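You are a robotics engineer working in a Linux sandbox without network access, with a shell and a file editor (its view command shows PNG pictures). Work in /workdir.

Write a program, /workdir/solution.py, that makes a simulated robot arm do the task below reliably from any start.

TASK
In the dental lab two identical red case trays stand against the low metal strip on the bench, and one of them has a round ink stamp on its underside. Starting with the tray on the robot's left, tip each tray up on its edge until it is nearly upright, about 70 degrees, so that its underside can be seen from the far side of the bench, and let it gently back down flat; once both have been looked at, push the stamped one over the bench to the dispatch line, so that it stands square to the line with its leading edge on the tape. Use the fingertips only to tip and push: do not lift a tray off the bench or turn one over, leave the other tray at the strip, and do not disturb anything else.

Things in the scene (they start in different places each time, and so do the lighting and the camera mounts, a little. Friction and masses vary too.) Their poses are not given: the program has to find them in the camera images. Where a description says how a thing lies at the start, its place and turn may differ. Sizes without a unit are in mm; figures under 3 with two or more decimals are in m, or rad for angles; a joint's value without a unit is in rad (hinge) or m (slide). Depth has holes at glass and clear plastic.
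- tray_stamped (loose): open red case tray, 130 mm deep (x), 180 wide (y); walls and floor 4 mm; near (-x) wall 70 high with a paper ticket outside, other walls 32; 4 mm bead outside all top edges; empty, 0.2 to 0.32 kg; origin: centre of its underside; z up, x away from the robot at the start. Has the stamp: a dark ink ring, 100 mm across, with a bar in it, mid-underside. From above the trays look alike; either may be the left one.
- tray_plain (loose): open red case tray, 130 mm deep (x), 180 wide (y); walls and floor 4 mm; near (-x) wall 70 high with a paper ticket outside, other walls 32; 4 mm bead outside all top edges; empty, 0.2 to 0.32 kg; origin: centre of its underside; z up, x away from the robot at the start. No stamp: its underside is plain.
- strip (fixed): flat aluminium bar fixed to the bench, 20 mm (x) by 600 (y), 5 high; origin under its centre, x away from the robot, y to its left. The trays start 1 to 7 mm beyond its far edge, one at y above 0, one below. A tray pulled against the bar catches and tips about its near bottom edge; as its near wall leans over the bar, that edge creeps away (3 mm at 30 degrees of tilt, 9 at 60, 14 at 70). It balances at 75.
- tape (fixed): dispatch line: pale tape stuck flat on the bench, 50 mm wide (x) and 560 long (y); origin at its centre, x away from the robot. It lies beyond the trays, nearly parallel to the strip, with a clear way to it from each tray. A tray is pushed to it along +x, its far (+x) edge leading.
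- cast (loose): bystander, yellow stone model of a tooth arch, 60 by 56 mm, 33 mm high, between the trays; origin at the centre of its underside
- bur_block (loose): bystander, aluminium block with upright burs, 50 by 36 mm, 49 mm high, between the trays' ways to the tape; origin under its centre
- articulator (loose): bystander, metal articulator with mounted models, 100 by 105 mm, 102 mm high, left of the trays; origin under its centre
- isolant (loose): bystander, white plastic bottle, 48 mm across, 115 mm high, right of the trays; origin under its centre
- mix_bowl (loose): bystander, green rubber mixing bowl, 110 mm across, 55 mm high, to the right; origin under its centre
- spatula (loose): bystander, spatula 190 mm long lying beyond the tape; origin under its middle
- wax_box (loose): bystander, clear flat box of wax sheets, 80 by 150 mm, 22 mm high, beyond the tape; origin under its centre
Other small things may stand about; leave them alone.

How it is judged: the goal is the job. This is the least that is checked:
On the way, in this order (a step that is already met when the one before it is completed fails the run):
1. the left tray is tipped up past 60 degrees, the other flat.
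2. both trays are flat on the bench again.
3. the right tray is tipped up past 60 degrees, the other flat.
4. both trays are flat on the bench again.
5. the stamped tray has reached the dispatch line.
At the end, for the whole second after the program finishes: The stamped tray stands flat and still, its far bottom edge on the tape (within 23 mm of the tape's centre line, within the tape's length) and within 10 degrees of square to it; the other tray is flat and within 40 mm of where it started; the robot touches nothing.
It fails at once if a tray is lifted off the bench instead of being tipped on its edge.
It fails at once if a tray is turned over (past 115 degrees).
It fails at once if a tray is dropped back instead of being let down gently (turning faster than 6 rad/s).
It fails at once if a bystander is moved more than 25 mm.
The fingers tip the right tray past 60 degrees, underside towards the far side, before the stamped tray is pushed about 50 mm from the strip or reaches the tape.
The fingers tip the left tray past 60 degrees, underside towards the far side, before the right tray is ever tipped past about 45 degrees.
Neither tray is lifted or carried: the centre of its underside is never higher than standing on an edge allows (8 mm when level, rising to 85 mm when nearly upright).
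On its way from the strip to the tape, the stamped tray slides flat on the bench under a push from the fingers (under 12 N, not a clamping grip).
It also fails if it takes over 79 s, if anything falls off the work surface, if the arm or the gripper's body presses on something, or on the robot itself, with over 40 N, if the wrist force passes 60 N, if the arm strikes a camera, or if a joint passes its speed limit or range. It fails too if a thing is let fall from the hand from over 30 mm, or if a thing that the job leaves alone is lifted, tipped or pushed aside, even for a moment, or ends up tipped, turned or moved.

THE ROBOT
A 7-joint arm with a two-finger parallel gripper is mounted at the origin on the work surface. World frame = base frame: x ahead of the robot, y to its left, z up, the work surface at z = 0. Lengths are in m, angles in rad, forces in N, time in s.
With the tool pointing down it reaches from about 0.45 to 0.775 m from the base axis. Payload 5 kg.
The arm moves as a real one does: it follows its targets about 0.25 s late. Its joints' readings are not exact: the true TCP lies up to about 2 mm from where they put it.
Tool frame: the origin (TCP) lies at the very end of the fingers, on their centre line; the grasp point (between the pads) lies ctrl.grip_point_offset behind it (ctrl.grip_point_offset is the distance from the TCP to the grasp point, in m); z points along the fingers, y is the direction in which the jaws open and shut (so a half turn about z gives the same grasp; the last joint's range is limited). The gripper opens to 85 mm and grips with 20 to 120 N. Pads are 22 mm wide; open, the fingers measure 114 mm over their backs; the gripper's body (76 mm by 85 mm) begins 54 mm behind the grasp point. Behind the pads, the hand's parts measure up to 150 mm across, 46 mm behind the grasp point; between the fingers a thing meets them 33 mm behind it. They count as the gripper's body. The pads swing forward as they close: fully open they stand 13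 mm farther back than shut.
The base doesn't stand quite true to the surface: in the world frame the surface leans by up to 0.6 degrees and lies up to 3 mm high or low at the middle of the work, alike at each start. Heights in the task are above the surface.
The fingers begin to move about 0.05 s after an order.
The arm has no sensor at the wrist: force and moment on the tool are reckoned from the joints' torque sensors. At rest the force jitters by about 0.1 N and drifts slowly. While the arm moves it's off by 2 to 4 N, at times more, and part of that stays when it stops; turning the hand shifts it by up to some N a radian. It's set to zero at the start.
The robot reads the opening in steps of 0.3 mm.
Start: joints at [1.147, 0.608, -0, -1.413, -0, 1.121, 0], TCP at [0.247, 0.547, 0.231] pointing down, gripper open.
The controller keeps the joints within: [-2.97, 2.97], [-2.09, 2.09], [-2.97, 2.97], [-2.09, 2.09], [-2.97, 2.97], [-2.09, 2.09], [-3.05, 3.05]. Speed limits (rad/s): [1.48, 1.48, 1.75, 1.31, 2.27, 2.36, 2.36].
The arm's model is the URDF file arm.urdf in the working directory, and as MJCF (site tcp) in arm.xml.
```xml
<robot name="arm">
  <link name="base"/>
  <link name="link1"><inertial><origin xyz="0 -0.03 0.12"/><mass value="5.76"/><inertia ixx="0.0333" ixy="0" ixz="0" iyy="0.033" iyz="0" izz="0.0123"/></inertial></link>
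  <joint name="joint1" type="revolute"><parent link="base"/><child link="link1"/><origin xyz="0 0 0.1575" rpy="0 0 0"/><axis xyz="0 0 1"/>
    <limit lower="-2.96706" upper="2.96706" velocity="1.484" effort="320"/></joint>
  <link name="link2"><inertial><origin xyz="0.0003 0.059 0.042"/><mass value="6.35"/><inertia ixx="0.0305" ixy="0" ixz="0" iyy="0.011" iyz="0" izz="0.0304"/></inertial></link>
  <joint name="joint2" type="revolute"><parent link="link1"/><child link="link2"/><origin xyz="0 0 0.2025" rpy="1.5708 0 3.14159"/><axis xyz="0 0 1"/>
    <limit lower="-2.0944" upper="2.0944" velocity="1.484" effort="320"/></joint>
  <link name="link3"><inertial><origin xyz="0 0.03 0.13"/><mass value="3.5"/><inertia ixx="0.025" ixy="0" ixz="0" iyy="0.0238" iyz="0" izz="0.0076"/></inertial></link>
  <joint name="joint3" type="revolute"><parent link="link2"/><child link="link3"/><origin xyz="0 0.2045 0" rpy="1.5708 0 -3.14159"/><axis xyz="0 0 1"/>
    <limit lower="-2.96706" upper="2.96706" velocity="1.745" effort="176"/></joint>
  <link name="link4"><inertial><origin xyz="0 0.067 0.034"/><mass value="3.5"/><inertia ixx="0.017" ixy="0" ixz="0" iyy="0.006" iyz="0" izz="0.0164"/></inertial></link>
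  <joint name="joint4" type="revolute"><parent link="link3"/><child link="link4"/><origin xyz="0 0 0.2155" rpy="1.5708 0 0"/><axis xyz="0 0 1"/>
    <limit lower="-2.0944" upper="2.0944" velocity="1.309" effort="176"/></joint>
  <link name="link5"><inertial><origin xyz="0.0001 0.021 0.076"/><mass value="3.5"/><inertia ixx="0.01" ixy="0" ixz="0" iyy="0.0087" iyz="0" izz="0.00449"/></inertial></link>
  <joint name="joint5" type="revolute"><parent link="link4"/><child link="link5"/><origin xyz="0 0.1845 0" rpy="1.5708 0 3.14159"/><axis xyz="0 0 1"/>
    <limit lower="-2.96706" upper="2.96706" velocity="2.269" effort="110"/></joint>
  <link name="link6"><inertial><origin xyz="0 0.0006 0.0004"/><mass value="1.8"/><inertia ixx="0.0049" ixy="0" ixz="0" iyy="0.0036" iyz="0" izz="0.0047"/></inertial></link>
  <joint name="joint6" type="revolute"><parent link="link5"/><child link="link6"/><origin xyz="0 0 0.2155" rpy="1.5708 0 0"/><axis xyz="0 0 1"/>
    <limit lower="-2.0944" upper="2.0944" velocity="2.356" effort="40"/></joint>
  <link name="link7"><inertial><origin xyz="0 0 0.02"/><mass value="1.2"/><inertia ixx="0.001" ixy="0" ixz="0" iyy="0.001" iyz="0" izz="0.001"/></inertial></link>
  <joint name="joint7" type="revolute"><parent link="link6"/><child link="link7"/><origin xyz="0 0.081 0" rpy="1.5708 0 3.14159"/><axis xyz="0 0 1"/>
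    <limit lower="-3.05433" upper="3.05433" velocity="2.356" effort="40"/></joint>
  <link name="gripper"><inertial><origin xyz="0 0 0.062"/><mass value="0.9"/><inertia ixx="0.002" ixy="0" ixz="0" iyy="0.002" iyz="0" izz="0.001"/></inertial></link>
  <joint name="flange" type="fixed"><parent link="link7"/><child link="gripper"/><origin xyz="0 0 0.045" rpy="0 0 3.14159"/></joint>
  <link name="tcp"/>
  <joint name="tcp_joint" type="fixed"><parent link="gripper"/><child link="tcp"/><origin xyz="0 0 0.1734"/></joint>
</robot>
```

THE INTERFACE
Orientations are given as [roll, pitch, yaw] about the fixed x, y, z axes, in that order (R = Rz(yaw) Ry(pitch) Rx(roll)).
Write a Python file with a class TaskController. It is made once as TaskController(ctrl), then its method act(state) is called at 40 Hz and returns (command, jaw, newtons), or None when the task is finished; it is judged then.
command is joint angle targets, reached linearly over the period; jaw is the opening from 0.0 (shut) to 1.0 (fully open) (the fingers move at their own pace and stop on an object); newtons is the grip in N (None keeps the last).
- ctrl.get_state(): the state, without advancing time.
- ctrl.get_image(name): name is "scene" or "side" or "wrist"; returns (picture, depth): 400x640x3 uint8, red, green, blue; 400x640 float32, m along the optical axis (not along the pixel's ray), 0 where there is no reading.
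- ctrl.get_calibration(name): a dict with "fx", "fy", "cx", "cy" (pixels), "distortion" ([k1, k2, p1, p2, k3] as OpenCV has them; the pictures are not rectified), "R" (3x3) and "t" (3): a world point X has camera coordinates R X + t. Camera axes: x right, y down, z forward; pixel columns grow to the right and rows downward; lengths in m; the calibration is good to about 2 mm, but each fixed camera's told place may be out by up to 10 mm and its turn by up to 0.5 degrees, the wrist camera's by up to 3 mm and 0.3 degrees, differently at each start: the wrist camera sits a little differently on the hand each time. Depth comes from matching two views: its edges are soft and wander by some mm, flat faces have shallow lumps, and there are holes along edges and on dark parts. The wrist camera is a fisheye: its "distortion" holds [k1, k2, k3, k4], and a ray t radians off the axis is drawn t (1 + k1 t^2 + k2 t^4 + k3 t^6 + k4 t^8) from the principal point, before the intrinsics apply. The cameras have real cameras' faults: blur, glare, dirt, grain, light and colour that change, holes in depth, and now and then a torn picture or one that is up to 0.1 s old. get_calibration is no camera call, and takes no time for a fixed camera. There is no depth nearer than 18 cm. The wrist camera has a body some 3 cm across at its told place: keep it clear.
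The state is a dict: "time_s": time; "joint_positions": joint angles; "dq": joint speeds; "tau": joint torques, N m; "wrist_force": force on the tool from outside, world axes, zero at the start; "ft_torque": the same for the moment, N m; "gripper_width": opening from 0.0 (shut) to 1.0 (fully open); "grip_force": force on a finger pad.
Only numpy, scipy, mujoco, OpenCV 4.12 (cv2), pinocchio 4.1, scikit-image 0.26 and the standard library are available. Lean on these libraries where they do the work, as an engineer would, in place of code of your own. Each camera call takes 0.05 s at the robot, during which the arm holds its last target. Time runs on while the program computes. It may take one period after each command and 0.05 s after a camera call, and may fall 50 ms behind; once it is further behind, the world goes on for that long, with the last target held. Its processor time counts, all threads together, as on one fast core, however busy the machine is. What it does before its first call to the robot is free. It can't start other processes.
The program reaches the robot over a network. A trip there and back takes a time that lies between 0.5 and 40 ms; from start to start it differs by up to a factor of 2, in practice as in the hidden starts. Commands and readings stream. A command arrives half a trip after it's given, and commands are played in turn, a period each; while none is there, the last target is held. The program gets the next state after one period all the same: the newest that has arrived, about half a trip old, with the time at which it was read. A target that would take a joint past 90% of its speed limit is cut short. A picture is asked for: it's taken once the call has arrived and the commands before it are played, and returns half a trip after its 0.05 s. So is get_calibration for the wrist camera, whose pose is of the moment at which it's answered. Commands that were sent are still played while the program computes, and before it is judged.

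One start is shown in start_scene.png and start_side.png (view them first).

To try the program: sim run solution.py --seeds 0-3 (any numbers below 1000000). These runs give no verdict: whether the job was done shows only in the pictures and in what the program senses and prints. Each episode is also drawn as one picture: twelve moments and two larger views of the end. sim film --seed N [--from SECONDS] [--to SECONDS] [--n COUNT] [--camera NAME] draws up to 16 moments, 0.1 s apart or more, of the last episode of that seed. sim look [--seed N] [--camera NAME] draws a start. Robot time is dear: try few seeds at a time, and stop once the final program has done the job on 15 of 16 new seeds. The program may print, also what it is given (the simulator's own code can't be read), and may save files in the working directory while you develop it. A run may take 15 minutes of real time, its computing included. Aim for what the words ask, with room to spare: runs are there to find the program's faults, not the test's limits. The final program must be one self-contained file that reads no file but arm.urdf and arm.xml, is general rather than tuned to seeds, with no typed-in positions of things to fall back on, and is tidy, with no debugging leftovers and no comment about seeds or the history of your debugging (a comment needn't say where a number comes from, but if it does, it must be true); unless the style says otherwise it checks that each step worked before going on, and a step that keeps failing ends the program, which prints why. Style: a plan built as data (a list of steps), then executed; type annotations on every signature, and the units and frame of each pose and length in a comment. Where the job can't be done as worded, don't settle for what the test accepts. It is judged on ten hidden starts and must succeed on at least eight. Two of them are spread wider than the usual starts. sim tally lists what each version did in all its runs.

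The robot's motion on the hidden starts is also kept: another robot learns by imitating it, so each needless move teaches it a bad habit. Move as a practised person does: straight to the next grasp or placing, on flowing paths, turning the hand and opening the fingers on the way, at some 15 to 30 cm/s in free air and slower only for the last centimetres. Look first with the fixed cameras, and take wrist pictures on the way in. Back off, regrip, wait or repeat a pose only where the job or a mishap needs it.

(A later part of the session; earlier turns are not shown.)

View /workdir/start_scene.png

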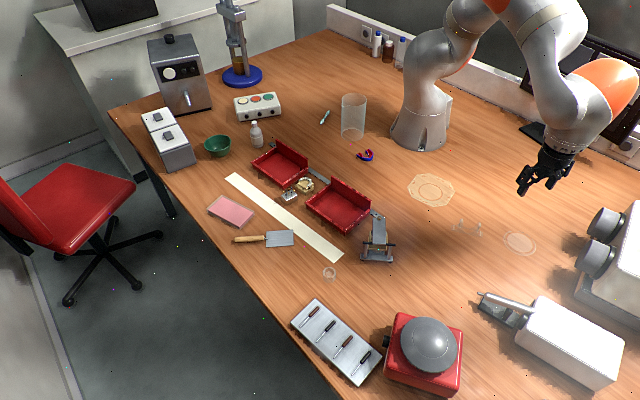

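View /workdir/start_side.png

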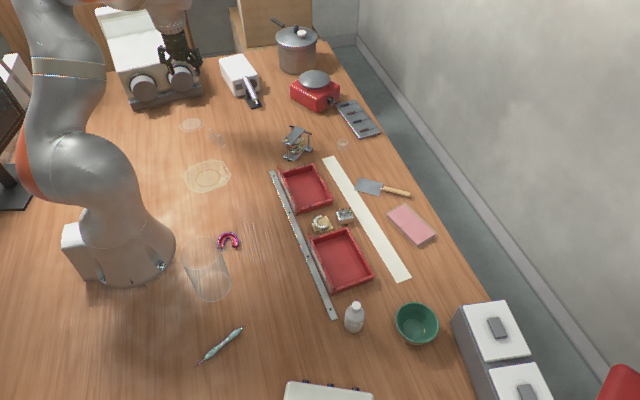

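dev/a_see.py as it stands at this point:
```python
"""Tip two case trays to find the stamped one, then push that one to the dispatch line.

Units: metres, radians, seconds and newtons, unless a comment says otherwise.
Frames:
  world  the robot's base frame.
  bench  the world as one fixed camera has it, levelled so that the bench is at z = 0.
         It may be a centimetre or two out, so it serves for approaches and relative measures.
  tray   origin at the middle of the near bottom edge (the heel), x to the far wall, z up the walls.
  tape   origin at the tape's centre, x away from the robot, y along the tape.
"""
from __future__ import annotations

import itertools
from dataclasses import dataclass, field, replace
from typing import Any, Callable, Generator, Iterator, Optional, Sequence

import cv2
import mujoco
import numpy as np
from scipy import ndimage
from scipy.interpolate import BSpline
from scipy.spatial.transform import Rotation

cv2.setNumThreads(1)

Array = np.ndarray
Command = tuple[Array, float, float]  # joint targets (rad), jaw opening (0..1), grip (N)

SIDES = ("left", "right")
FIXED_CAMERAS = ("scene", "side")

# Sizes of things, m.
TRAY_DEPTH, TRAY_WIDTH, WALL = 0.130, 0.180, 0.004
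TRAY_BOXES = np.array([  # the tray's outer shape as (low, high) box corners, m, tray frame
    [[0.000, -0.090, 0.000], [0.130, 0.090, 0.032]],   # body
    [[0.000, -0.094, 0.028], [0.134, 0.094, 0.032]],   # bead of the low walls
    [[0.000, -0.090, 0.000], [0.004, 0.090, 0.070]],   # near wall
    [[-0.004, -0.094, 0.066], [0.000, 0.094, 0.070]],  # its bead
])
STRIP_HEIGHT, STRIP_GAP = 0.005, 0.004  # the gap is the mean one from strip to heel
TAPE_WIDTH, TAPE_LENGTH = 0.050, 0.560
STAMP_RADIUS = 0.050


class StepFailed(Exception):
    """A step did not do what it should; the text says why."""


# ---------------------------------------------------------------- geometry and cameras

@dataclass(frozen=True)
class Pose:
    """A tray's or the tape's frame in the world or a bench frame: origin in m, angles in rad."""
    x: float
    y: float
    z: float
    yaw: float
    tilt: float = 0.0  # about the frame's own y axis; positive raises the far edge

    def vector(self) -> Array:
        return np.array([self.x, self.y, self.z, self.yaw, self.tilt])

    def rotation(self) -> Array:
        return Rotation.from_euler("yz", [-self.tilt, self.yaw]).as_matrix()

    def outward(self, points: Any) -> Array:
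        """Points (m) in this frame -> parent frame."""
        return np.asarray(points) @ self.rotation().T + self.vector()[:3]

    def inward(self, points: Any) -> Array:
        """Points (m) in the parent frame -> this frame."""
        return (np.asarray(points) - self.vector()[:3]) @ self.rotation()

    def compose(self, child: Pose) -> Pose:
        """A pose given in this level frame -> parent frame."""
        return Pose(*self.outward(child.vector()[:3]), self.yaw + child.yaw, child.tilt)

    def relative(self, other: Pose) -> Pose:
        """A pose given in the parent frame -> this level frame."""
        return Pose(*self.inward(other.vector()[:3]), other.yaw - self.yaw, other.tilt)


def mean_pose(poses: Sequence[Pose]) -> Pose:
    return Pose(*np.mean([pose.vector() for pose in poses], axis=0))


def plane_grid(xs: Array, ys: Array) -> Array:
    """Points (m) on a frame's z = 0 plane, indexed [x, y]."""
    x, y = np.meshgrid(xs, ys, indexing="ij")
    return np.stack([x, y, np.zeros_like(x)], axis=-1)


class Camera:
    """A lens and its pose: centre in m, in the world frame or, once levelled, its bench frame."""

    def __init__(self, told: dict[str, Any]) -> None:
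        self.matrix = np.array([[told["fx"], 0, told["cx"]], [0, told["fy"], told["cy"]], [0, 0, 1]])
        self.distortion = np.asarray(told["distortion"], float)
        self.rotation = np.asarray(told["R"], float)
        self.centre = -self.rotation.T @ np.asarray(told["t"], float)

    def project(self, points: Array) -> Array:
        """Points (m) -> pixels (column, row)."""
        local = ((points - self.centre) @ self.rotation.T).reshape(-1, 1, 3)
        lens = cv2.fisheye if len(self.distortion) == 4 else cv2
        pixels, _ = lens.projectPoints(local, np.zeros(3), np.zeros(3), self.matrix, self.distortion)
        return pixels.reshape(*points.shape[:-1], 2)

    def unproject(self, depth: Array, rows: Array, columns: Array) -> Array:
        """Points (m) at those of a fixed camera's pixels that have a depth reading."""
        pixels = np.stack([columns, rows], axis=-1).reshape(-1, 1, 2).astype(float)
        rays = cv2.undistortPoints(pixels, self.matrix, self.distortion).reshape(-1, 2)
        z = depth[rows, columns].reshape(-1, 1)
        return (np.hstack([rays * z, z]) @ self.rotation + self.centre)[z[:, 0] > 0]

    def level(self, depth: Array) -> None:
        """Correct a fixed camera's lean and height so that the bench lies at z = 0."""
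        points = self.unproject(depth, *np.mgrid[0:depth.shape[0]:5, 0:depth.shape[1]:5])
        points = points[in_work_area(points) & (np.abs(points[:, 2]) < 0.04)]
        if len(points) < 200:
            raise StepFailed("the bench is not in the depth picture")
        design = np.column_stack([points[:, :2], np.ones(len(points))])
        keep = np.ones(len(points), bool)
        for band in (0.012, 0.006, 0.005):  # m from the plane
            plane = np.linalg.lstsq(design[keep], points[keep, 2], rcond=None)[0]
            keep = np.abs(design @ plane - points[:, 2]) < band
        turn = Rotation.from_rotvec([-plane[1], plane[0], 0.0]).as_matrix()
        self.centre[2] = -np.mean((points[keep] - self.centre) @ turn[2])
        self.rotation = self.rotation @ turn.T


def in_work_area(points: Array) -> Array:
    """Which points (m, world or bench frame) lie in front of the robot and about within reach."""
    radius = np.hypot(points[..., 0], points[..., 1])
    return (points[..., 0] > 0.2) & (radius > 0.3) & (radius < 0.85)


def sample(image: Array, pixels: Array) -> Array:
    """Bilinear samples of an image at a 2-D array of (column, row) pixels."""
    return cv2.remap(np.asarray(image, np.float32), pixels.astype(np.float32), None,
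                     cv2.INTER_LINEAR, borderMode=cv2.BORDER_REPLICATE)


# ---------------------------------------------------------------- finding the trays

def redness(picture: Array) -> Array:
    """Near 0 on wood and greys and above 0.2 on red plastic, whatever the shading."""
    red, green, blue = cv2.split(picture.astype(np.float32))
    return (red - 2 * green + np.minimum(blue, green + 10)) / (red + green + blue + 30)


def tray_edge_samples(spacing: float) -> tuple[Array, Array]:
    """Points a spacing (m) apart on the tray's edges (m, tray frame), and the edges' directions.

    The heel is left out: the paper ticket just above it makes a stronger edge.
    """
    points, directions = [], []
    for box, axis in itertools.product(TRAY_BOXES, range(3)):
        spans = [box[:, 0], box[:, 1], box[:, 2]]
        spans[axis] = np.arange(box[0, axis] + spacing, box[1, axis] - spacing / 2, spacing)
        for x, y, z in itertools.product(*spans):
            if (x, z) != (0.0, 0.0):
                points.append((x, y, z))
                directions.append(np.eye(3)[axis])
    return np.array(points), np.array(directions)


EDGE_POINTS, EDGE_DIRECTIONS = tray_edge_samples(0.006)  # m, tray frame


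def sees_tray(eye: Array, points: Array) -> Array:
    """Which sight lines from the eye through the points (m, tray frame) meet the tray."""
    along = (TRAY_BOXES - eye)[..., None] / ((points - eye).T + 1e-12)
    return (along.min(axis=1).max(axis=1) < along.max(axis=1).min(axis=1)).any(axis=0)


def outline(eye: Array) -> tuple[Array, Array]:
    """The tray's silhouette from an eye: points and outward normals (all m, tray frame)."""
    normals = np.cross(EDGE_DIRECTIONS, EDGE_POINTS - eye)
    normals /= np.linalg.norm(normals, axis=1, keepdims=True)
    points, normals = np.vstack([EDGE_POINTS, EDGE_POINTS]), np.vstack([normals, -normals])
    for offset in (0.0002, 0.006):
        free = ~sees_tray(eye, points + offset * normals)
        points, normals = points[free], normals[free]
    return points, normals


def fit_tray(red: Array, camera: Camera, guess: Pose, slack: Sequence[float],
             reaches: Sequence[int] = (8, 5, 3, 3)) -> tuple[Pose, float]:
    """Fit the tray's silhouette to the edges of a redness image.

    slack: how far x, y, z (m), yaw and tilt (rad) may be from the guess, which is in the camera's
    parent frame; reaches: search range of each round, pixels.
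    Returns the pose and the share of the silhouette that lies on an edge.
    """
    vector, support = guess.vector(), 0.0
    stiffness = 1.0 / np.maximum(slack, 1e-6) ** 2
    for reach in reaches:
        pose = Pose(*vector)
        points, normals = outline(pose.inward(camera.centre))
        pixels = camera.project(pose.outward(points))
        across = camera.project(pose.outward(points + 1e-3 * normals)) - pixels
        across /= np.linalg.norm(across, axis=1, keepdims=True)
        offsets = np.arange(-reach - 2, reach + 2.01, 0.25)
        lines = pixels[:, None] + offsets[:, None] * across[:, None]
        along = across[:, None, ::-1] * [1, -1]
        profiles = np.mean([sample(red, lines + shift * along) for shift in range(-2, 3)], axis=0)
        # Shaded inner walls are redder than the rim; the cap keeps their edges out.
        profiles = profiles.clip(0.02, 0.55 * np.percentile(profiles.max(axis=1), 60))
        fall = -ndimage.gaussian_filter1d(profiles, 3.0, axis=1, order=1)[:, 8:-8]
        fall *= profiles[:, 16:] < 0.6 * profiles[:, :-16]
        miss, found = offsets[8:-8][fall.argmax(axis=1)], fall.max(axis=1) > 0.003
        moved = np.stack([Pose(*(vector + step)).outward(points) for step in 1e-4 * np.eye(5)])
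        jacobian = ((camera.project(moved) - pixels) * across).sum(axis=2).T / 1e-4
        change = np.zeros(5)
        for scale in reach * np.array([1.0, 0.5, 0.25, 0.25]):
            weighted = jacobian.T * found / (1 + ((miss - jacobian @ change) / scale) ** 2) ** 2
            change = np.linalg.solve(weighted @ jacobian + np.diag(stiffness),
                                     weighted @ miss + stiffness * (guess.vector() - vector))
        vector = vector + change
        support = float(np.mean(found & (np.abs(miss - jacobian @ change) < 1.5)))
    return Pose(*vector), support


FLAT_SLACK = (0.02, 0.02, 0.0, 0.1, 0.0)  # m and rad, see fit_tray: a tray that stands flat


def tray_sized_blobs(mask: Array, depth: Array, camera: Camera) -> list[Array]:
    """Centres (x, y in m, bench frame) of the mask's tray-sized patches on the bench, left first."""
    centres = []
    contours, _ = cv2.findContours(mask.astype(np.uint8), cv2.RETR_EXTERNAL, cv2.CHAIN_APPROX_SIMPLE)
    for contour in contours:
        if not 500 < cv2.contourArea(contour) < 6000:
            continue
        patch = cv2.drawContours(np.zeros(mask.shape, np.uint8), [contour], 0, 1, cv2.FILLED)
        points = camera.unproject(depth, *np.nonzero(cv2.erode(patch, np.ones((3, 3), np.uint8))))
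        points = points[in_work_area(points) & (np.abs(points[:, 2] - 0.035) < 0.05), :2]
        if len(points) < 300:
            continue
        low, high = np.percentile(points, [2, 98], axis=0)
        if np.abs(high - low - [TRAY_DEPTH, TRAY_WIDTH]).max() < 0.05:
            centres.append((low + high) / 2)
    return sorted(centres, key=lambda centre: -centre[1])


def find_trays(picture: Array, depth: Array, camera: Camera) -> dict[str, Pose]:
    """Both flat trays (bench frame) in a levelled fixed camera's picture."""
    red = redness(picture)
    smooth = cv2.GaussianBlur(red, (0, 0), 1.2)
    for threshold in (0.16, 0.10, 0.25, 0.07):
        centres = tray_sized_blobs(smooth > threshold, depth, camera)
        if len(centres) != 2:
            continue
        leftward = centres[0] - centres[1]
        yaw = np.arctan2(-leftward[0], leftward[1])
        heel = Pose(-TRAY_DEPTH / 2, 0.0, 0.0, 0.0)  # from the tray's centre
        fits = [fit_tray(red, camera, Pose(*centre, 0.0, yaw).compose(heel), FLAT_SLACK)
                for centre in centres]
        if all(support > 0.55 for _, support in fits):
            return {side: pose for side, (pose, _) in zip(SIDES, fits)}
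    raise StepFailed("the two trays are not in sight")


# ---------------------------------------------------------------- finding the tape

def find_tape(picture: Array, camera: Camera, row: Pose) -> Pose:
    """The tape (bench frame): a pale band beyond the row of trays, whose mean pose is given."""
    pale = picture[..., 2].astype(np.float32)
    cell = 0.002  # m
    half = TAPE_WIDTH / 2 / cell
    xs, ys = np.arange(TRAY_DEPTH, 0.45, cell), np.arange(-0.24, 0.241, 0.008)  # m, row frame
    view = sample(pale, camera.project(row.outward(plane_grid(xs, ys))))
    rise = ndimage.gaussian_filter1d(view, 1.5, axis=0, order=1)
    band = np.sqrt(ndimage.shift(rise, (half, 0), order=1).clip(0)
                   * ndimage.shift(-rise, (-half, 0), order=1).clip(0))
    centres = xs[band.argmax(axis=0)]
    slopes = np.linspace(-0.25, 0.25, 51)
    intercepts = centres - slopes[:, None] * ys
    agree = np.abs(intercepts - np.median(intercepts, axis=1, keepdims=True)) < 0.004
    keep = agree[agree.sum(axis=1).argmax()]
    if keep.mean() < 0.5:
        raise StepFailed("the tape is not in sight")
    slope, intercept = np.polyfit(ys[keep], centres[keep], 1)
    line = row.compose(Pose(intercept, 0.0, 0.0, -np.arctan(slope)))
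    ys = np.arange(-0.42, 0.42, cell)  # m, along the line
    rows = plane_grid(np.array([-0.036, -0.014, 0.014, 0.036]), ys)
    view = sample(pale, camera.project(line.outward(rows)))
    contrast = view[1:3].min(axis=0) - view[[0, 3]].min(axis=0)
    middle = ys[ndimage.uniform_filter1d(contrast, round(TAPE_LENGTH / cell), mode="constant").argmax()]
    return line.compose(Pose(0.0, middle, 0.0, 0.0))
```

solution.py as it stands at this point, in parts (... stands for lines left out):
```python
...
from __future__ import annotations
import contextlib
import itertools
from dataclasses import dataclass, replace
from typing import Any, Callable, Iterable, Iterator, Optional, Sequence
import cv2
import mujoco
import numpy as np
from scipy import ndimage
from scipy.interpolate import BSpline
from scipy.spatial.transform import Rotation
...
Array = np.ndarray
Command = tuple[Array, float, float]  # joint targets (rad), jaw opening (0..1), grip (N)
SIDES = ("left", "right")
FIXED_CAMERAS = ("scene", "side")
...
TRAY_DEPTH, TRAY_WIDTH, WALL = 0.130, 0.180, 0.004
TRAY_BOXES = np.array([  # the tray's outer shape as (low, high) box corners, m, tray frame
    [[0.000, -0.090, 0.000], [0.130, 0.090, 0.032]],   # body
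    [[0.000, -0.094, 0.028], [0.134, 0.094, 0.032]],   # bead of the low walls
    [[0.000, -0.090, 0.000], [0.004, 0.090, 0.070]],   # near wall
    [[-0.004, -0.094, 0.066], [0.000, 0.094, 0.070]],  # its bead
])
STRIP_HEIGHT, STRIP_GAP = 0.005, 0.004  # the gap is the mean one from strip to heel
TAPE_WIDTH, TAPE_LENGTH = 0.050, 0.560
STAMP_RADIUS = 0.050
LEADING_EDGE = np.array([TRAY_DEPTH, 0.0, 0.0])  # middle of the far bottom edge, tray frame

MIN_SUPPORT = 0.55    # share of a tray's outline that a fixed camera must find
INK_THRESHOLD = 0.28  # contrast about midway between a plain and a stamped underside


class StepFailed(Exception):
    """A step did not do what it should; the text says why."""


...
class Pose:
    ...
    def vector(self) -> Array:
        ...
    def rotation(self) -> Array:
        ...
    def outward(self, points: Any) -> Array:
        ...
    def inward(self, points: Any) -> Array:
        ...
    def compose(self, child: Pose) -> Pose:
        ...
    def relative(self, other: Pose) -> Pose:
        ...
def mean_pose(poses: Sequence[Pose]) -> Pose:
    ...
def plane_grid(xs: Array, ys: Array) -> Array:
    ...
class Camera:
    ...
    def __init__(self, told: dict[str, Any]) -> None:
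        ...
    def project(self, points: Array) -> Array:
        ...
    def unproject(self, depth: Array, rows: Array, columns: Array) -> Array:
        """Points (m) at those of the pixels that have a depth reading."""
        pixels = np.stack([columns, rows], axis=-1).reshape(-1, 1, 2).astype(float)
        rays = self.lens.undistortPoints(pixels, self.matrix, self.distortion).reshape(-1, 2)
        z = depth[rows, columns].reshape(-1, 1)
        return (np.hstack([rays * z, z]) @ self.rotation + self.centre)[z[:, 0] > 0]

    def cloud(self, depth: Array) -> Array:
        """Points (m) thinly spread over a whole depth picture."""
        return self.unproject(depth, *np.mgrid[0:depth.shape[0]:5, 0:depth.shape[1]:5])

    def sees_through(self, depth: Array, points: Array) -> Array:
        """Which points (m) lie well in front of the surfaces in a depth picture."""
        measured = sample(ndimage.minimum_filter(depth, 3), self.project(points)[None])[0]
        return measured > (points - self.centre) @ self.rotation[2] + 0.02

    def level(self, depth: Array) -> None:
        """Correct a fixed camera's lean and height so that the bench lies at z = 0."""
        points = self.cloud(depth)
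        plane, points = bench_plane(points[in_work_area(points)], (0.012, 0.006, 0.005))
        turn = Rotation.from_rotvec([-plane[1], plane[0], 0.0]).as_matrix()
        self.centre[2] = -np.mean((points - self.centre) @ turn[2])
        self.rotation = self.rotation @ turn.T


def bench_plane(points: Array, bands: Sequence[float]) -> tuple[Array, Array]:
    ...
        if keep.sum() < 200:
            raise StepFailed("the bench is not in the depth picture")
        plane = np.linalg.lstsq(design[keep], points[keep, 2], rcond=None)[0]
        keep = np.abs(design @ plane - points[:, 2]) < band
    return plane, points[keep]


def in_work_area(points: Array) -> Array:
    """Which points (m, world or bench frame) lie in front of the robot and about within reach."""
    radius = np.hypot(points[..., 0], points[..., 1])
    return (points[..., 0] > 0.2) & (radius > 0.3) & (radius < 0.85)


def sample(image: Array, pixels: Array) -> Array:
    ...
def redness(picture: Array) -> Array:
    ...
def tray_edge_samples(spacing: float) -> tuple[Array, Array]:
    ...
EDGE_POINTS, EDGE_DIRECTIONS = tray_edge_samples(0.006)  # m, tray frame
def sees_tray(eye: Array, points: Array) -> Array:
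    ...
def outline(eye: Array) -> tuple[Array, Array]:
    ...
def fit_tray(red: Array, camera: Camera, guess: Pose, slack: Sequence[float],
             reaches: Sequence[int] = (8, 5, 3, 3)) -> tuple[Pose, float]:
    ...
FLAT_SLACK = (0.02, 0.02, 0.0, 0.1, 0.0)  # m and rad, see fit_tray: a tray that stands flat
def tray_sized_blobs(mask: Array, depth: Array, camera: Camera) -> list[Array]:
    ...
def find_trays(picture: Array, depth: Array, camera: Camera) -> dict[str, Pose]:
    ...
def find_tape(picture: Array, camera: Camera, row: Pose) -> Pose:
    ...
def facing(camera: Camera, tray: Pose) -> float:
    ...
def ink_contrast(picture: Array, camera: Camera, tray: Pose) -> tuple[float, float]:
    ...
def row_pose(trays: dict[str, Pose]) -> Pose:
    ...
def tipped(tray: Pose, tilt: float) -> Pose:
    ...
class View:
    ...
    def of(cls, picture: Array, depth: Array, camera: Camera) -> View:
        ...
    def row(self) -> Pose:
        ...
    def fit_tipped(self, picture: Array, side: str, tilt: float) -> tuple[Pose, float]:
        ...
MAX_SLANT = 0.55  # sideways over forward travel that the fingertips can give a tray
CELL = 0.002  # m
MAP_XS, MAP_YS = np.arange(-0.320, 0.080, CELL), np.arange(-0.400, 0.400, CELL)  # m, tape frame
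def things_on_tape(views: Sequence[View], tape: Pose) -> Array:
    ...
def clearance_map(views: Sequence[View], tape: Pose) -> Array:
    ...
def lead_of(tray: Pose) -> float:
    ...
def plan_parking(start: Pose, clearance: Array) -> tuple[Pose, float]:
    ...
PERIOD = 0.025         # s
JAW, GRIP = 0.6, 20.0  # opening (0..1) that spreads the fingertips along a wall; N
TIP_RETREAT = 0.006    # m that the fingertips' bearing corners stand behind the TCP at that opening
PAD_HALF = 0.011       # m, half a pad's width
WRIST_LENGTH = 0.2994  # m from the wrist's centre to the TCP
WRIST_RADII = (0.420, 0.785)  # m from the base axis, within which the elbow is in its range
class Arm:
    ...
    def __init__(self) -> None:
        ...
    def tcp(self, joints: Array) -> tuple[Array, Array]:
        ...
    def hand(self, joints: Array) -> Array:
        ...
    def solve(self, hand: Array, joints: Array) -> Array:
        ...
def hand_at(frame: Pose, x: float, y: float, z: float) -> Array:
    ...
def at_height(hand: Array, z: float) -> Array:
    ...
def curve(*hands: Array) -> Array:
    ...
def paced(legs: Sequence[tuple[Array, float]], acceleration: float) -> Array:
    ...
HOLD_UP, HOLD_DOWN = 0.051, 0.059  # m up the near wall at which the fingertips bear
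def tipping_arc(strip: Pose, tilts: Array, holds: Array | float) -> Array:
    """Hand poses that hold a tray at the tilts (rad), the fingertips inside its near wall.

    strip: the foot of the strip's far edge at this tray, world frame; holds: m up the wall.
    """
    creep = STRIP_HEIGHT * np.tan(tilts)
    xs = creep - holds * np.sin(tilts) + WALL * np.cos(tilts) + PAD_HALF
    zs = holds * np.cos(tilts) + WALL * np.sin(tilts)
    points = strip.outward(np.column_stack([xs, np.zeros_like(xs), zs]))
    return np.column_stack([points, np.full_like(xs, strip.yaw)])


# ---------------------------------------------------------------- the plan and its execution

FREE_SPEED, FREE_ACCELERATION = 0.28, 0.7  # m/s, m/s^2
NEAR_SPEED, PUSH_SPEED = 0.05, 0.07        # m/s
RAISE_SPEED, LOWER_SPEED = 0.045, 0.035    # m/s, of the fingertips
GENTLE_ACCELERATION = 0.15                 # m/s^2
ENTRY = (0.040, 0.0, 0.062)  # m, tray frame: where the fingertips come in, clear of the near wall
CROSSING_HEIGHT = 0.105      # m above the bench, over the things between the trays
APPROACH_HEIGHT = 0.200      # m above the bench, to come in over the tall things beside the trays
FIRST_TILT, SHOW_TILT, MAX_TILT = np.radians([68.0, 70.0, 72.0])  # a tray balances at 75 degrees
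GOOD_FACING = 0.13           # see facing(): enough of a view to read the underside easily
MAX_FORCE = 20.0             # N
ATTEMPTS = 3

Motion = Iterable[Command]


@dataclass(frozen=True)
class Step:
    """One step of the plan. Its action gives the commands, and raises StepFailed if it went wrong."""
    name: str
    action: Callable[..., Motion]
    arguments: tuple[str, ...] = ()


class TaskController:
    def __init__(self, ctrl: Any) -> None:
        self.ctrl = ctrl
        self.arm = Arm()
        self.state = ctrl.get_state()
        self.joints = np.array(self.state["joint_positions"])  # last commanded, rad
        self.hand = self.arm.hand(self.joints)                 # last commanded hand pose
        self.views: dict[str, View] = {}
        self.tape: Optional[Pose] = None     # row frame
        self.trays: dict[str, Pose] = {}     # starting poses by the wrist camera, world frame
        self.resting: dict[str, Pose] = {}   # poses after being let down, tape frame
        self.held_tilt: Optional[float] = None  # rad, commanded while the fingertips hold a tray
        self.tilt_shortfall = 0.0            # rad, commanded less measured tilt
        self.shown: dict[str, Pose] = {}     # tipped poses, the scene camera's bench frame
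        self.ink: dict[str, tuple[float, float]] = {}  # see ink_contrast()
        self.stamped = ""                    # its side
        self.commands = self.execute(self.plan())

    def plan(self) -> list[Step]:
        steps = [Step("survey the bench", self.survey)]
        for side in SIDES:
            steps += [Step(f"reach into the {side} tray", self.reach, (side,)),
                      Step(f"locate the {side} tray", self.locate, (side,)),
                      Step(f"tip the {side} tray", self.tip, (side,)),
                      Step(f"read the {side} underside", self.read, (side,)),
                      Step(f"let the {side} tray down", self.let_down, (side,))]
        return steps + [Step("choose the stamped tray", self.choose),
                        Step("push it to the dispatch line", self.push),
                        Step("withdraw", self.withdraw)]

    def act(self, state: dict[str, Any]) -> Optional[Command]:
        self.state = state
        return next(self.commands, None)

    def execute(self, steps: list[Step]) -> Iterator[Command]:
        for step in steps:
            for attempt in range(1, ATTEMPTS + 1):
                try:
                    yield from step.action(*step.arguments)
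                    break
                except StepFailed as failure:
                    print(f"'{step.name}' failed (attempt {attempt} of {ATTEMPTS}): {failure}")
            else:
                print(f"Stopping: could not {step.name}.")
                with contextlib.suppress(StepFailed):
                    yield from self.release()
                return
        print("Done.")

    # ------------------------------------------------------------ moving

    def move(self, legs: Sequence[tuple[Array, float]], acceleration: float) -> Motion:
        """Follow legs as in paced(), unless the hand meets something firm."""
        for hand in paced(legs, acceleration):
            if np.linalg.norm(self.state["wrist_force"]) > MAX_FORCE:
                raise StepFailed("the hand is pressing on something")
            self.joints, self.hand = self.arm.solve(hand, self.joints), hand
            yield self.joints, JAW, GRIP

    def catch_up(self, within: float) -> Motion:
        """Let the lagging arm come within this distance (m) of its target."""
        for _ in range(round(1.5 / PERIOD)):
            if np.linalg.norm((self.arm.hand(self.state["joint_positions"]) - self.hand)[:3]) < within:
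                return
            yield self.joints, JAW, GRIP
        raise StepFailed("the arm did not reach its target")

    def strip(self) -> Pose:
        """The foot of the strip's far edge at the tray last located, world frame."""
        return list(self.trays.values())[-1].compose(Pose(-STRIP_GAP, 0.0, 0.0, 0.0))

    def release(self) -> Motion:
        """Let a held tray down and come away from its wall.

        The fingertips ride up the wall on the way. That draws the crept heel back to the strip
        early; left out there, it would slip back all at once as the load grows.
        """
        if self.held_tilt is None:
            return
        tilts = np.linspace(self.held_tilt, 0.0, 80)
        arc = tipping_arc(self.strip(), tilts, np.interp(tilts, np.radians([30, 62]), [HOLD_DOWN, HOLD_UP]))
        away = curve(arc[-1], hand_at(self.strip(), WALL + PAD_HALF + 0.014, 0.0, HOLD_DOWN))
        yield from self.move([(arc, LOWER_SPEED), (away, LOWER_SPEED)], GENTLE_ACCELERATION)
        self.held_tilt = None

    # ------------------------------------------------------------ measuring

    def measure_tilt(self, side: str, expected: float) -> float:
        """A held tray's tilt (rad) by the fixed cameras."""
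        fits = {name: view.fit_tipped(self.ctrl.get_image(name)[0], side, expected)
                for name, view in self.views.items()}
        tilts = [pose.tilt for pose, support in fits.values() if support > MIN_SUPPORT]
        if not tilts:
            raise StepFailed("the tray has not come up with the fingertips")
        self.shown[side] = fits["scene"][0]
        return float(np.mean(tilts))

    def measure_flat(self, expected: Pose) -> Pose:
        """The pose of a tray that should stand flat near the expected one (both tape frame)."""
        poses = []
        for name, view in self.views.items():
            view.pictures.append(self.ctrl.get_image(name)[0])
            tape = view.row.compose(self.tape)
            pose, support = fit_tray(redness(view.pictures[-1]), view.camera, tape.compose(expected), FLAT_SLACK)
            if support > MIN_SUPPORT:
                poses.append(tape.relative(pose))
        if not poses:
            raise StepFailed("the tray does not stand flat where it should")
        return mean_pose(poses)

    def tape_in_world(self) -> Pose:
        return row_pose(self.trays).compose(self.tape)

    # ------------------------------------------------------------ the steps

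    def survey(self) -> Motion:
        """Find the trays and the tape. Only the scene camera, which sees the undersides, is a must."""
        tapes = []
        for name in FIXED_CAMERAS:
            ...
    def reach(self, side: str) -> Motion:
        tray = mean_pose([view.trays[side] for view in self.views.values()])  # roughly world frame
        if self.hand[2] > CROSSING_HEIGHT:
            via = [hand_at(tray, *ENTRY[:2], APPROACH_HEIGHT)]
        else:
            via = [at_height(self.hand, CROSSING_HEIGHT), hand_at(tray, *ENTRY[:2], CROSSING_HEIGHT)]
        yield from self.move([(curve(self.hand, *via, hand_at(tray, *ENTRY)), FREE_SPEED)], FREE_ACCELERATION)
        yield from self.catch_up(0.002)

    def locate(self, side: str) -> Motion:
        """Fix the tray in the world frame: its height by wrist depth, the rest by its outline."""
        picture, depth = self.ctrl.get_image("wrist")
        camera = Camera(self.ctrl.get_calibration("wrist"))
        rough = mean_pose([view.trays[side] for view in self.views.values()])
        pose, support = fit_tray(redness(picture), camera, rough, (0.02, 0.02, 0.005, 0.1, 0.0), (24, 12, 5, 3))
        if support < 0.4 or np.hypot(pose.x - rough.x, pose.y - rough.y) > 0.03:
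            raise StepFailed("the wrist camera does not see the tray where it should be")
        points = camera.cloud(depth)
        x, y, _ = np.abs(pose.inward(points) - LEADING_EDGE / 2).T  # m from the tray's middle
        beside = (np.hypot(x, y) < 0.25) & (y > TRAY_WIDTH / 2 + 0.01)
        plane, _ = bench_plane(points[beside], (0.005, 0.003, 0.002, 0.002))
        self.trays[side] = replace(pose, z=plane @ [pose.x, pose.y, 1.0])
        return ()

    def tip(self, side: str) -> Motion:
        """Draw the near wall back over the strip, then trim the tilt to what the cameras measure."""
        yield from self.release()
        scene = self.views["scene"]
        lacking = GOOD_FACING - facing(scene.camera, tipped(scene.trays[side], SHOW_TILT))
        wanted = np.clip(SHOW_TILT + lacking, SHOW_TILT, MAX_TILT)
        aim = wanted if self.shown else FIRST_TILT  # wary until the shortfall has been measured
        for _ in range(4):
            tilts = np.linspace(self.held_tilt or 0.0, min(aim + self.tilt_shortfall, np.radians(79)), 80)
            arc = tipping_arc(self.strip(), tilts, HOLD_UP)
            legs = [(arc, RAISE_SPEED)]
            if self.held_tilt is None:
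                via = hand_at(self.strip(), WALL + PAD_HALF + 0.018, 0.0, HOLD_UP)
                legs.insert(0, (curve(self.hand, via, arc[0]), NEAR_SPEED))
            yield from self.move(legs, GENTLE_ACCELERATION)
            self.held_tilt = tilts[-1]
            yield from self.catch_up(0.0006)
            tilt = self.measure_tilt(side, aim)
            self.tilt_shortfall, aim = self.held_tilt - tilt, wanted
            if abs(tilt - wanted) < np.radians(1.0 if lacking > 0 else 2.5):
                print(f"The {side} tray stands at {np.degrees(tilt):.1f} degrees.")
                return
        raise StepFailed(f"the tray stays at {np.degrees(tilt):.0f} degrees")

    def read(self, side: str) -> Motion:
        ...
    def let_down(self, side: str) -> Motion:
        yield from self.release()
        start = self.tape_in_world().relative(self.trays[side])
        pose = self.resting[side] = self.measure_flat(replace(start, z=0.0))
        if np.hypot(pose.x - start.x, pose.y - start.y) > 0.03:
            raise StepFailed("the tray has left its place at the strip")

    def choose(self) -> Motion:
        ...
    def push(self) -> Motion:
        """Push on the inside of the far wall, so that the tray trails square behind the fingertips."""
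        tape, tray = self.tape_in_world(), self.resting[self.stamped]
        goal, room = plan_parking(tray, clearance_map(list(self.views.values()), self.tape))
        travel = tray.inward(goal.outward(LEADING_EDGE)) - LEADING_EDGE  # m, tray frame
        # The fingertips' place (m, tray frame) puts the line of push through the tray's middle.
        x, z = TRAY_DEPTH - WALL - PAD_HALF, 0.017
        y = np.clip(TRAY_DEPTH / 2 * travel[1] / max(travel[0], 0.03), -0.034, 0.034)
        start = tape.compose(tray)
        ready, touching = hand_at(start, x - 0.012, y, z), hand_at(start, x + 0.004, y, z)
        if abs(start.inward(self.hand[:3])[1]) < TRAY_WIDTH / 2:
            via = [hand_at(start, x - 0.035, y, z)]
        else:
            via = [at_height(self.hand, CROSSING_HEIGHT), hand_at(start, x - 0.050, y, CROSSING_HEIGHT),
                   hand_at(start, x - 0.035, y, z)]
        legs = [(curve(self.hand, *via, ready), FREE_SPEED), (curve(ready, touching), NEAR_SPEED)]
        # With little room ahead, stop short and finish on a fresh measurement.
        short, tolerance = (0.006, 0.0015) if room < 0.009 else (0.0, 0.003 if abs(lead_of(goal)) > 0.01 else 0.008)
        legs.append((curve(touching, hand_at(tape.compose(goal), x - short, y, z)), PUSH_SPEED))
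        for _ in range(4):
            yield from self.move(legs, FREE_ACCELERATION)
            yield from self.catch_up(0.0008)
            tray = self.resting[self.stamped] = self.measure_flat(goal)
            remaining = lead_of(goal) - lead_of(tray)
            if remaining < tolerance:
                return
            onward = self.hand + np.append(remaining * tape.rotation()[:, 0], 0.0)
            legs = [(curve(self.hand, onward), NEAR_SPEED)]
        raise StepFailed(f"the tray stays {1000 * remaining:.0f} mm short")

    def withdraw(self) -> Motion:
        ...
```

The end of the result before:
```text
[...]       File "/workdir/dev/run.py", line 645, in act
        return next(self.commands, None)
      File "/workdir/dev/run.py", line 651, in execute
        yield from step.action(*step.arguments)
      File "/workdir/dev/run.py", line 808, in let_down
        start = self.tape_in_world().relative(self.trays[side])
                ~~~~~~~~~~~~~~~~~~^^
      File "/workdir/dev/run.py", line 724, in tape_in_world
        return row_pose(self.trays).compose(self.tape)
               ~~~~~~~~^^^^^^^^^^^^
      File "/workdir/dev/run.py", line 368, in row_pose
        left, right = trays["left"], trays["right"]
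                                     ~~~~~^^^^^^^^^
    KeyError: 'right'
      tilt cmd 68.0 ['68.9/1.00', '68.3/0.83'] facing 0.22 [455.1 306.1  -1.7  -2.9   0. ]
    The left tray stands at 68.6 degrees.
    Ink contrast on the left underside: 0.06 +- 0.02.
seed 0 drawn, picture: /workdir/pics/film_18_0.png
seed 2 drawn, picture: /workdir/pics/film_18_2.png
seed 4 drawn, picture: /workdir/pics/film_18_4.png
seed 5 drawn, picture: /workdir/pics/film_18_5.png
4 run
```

```bash
cd /workdir; cat > dev/ed.py <<'E'
s=open('/workdir/solution.py').read()
def rep(a,b):
    global s
    assert s.count(a)==1,a
    s=s.replace(a,b)
def between(a,b,new):
    global s
    i=s.index(a);j=s.index(b,i);s=s[:i]+new+s[j:]
def save():
    open('/workdir/solution.py','w').write(s);open('/workdir/dev/run.py','w').write(s+open('/workdir/dev/hook.py').read())
E
cd dev; python3 - <<'E'
from ed import *
between('    def locate(','    def tip(','''    def locate(self, side: str) -> Motion:
        """Fix the tray in the world frame by its outline in the wrist camera."""
        red = redness(self.ctrl.get_image("wrist")[0])
        camera = Camera(self.ctrl.get_calibration("wrist"))
        rough = self.rough_pose(side)
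        pose, support = fit_tray(red, camera, rough, (0.02, 0.02, 0.005, 0.1, 0.0), (24, 12, 5, 3))
        if support < 0.4 or np.hypot(pose.x - rough.x, pose.y - rough.y) > 0.03:
            raise StepFailed("the wrist camera does not see the tray where it should be")
        if not self.trays:  # its mount is less true than the bench: trust only differences in height
            self.wrist_height_error = pose.z
        self.trays[side] = replace(pose, z=np.clip(pose.z - self.wrist_height_error, -0.003, 0.003))
        return ()

''')
rep('''        tray = mean_pose([view.trays[side] for view in self.views.values()])  # roughly world frame
''','''        tray = self.rough_pose(side)
''')
between('    def tape_in_world','    # ------------------------------------------------------------ the steps','''    def rough_pose(self, side: str) -> Pose:
        """A tray's starting pose by the fixed cameras: the world frame, to a centimetre or two."""
        return mean_pose([view.trays[side] for view in self.views.values()])

''')
rep('''        start = self.tape_in_world().relative(self.trays[side])
        pose = self.resting[side] = self.measure_flat(replace(start, z=0.0))
''','''        scene = self.views["scene"]
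        start = scene.row.compose(self.tape).relative(scene.trays[side])
        pose = self.resting[side] = self.measure_flat(start)
''')
rep('''        tape, tray = self.tape_in_world(), self.resting[self.stamped]
''','''        tape = row_pose(self.trays).compose(self.tape)  # world frame
        tray = self.resting[self.stamped]
''')
rep('''        self.resting: dict''','''        self.wrist_height_error = 0.0        # m
        self.resting: dict''')
between('    def cloud(','    def sees_through','')
between('        points = self.cloud(depth)','def in_work_area','''        points = self.unproject(depth, *np.mgrid[0:depth.shape[0]:5, 0:depth.shape[1]:5])
        points = points[in_work_area(points) & (np.abs(points[:, 2]) < 0.04)]
        if len(points) < 200:
            raise StepFailed("the bench is not in the depth picture")
        design = np.column_stack([points[:, :2], np.ones(len(points))])
        keep = np.ones(len(points), bool)
        for band in (0.012, 0.006, 0.005):  # m from the plane
            plane = np.linalg.lstsq(design[keep], points[keep, 2], rcond=None)[0]
            keep = np.abs(design @ plane - points[:, 2]) < band
        turn = Rotation.from_rotvec([-plane[1], plane[0], 0.0]).as_matrix()
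        self.centre[2] = -np.mean((points[keep] - self.centre) @ turn[2])
        self.rotation = self.rotation @ turn.T


''')
rep("INK_THRESHOLD = 0.28","INK_THRESHOLD = 0.20")
rep("0.08 ** 2","0.07 ** 2")
rep("[68.0, 70.0, 72.0]","[69.0, 70.0, 72.0]")
save()
E
cd ..; sim run dev/run.py --seeds 0,4,6,7
```

```text
seed 0: ran (21.97 s)
  peaks (forces smoothed over 0.04 s; joint_speed as a share of its limit): {'wrist_N': 5.64, 'joint_speed': 0.39}
  printed:
      tilt cmd 69.0 ['70.6/0.85', '70.7/0.86'] facing 0.15 [460.1  66.7   0.   -9.2   0. ]
    The left tray stands at 70.7 degrees.
    Ink contrast on the left underside: 0.02 +- 0.02.
      flat [-4.7 -1.4  1.5]/0.88 [-3.3 -0.1  1.1]/0.98
      tilt cmd 69.6 ['71.7/0.88', '72.0/0.70'] facing 0.13 [ 409.  -265.9    1.    -9.6    0. ]
    The right tray stands at 71.8 degrees.
    Ink contrast on the right underside: 0.52 +- 0.05.
      flat [-3.9 -0.2  1.3]/0.98 [-3.8  1.3  1.5]/0.83
    The right tray has the stamp.
      park [-9.  8.] y -183 yaw 0 room 18
      flat [-0.5 -1.   0.4]/0.88 [-2.4  1.9 -0.1]/0.75
      flat [ 1.3 -1.9  0.5]/0.80 [-0.4  1.8 -0.3]/0.88
    The stamped tray's leading edge is -10 mm from the tape's centre line and +0.3 degrees from square.
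    Done.
    /workdir/data/r_1799217191341950390.pkl q4 -2.007
seed 4: ran (22.44 s)
  peaks (forces smoothed over 0.04 s; joint_speed as a share of its limit): {'wrist_N': 4.46, 'joint_speed': 0.41}
  printed:
      tilt cmd 69.0 ['67.9/0.80', '68.1/0.86'] facing 0.17 [456.7 266.1   0.   -7.4   0. ]
    The left tray stands at 68.0 degrees.
    Ink contrast on the left underside: 0.30 +- 0.01.
      flat [-4.7  0.4 -0. ]/0.88 [-3.6  0.8 -0.1]/0.89
      tilt cmd 71.0 ['69.4/0.93', '68.9/0.70'] facing 0.17 [416.6 -27.1   0.9  -7.6   0. ]
    The right tray stands at 69.2 degrees.
    Ink contrast on the right underside: 0.01 +- 0.01.
      flat [-5.   0.4 -0.2]/0.93 [-3.1  1.3 -0. ]/0.87
    The left tray has the stamp.
      park [-15.   8.] y 165 yaw 0 room 16
      flat [-0.1  0.7 -0.4]/0.69 [-0.3 -0.1  0.3]/0.85
      flat [ 1.4  1.  -0.7]/0.61 [ 0.3 -3.5 -0.1]/0.88
    The stamped tray's leading edge is -14 mm from the tape's centre line and -0.5 degrees from square.
    Done.
    /workdir/data/r_1799217191954659844.pkl q4 -2.067
seed 6: ran (23.15 s)
  peaks (forces smoothed over 0.04 s; joint_speed as a share of its limit): {'wrist_N': 5.31, 'joint_speed': 0.38}
  printed:
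      tilt cmd 69.0 ['71.0/0.69', '70.3/0.83'] facing 0.22 [465.7  48.2   0.   -1.1   0. ]
    The left tray stands at 70.6 degrees.
    Ink contrast on the left underside: 0.03 +- 0.01.
      flat [-4.4  0.5 -0.6]/0.90 [-3.8  1.   0.3]/0.96
      tilt cmd 68.4 ['70.8/0.89', '70.2/0.64'] facing 0.20 [ 454.4 -226.3    1.    -1.3    0. ]
    The right tray stands at 70.5 degrees.
    Ink contrast on the right underside: 0.24 +- 0.02.
      flat [-4.4  1.2 -1.3]/0.85 [-3.  -0.4 -1. ]/0.93
    The right tray has the stamp.
      park [0. 0.] y -147 yaw 0 room 80
      flat [-0.2  1.8  0.2]/0.72 [ 0.9 -0.2 -0.4]/0.86
      flat [-0.7  2.3 -0.1]/0.72 [ 0.3 -0.4 -0.6]/0.97
    The stamped tray's leading edge is +0 mm from the tape's centre line and -0.5 degrees from square.
    Done.
    /workdir/data/r_1799217199390614930.pkl q4 -2.001
seed 7: ran (22.12 s)
  peaks (forces smoothed over 0.04 s; joint_speed as a share of its limit): {'wrist_N': 5.17, 'joint_speed': 0.41}
  printed:
      tilt cmd 69.0 ['68.6/0.96', '67.5/0.82'] facing 0.19 [472.5 284.5   0.   -5.2   0. ]
    The left tray stands at 68.1 degrees.
    Ink contrast on the left underside: 0.84 +- 0.02.
      flat [-4.  -0.4  0.6]/0.89 [-3.2 -1.5  0.2]/0.96
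      tilt cmd 70.9 ['71.6/0.98', '70.5/0.78'] facing 0.22 [445.2 -20.9   1.1  -4.4   0. ]
    The right tray stands at 71.0 degrees.
    Ink contrast on the right underside: 0.03 +- 0.01.
      flat [-3.6 -0.5  0.1]/0.93 [-2.  -1.1  0. ]/0.94
    The left tray has the stamp.
      park [-12.   0.] y 132 yaw 0 room 15
      flat [-1.7  1.3 -0.2]/0.76 [ 0.1  1.5 -1.2]/0.94
      flat [-0.7  0.2  0.3]/0.84 [ 0.2  0.  -0.8]/0.94
    The stamped tray's leading edge is -13 mm from the tape's centre line and -0.9 degrees from square.
    Done.
    /workdir/data/r_1799217192502408221.pkl q4 -2.063
seed 0 drawn, picture: /workdir/pics/film_22_0.png
seed 4 drawn, picture: /workdir/pics/film_22_4.png
seed 6 drawn, picture: /workdir/pics/film_22_6.png
seed 7 drawn, picture: /workdir/pics/film_22_7.png
4 run
```

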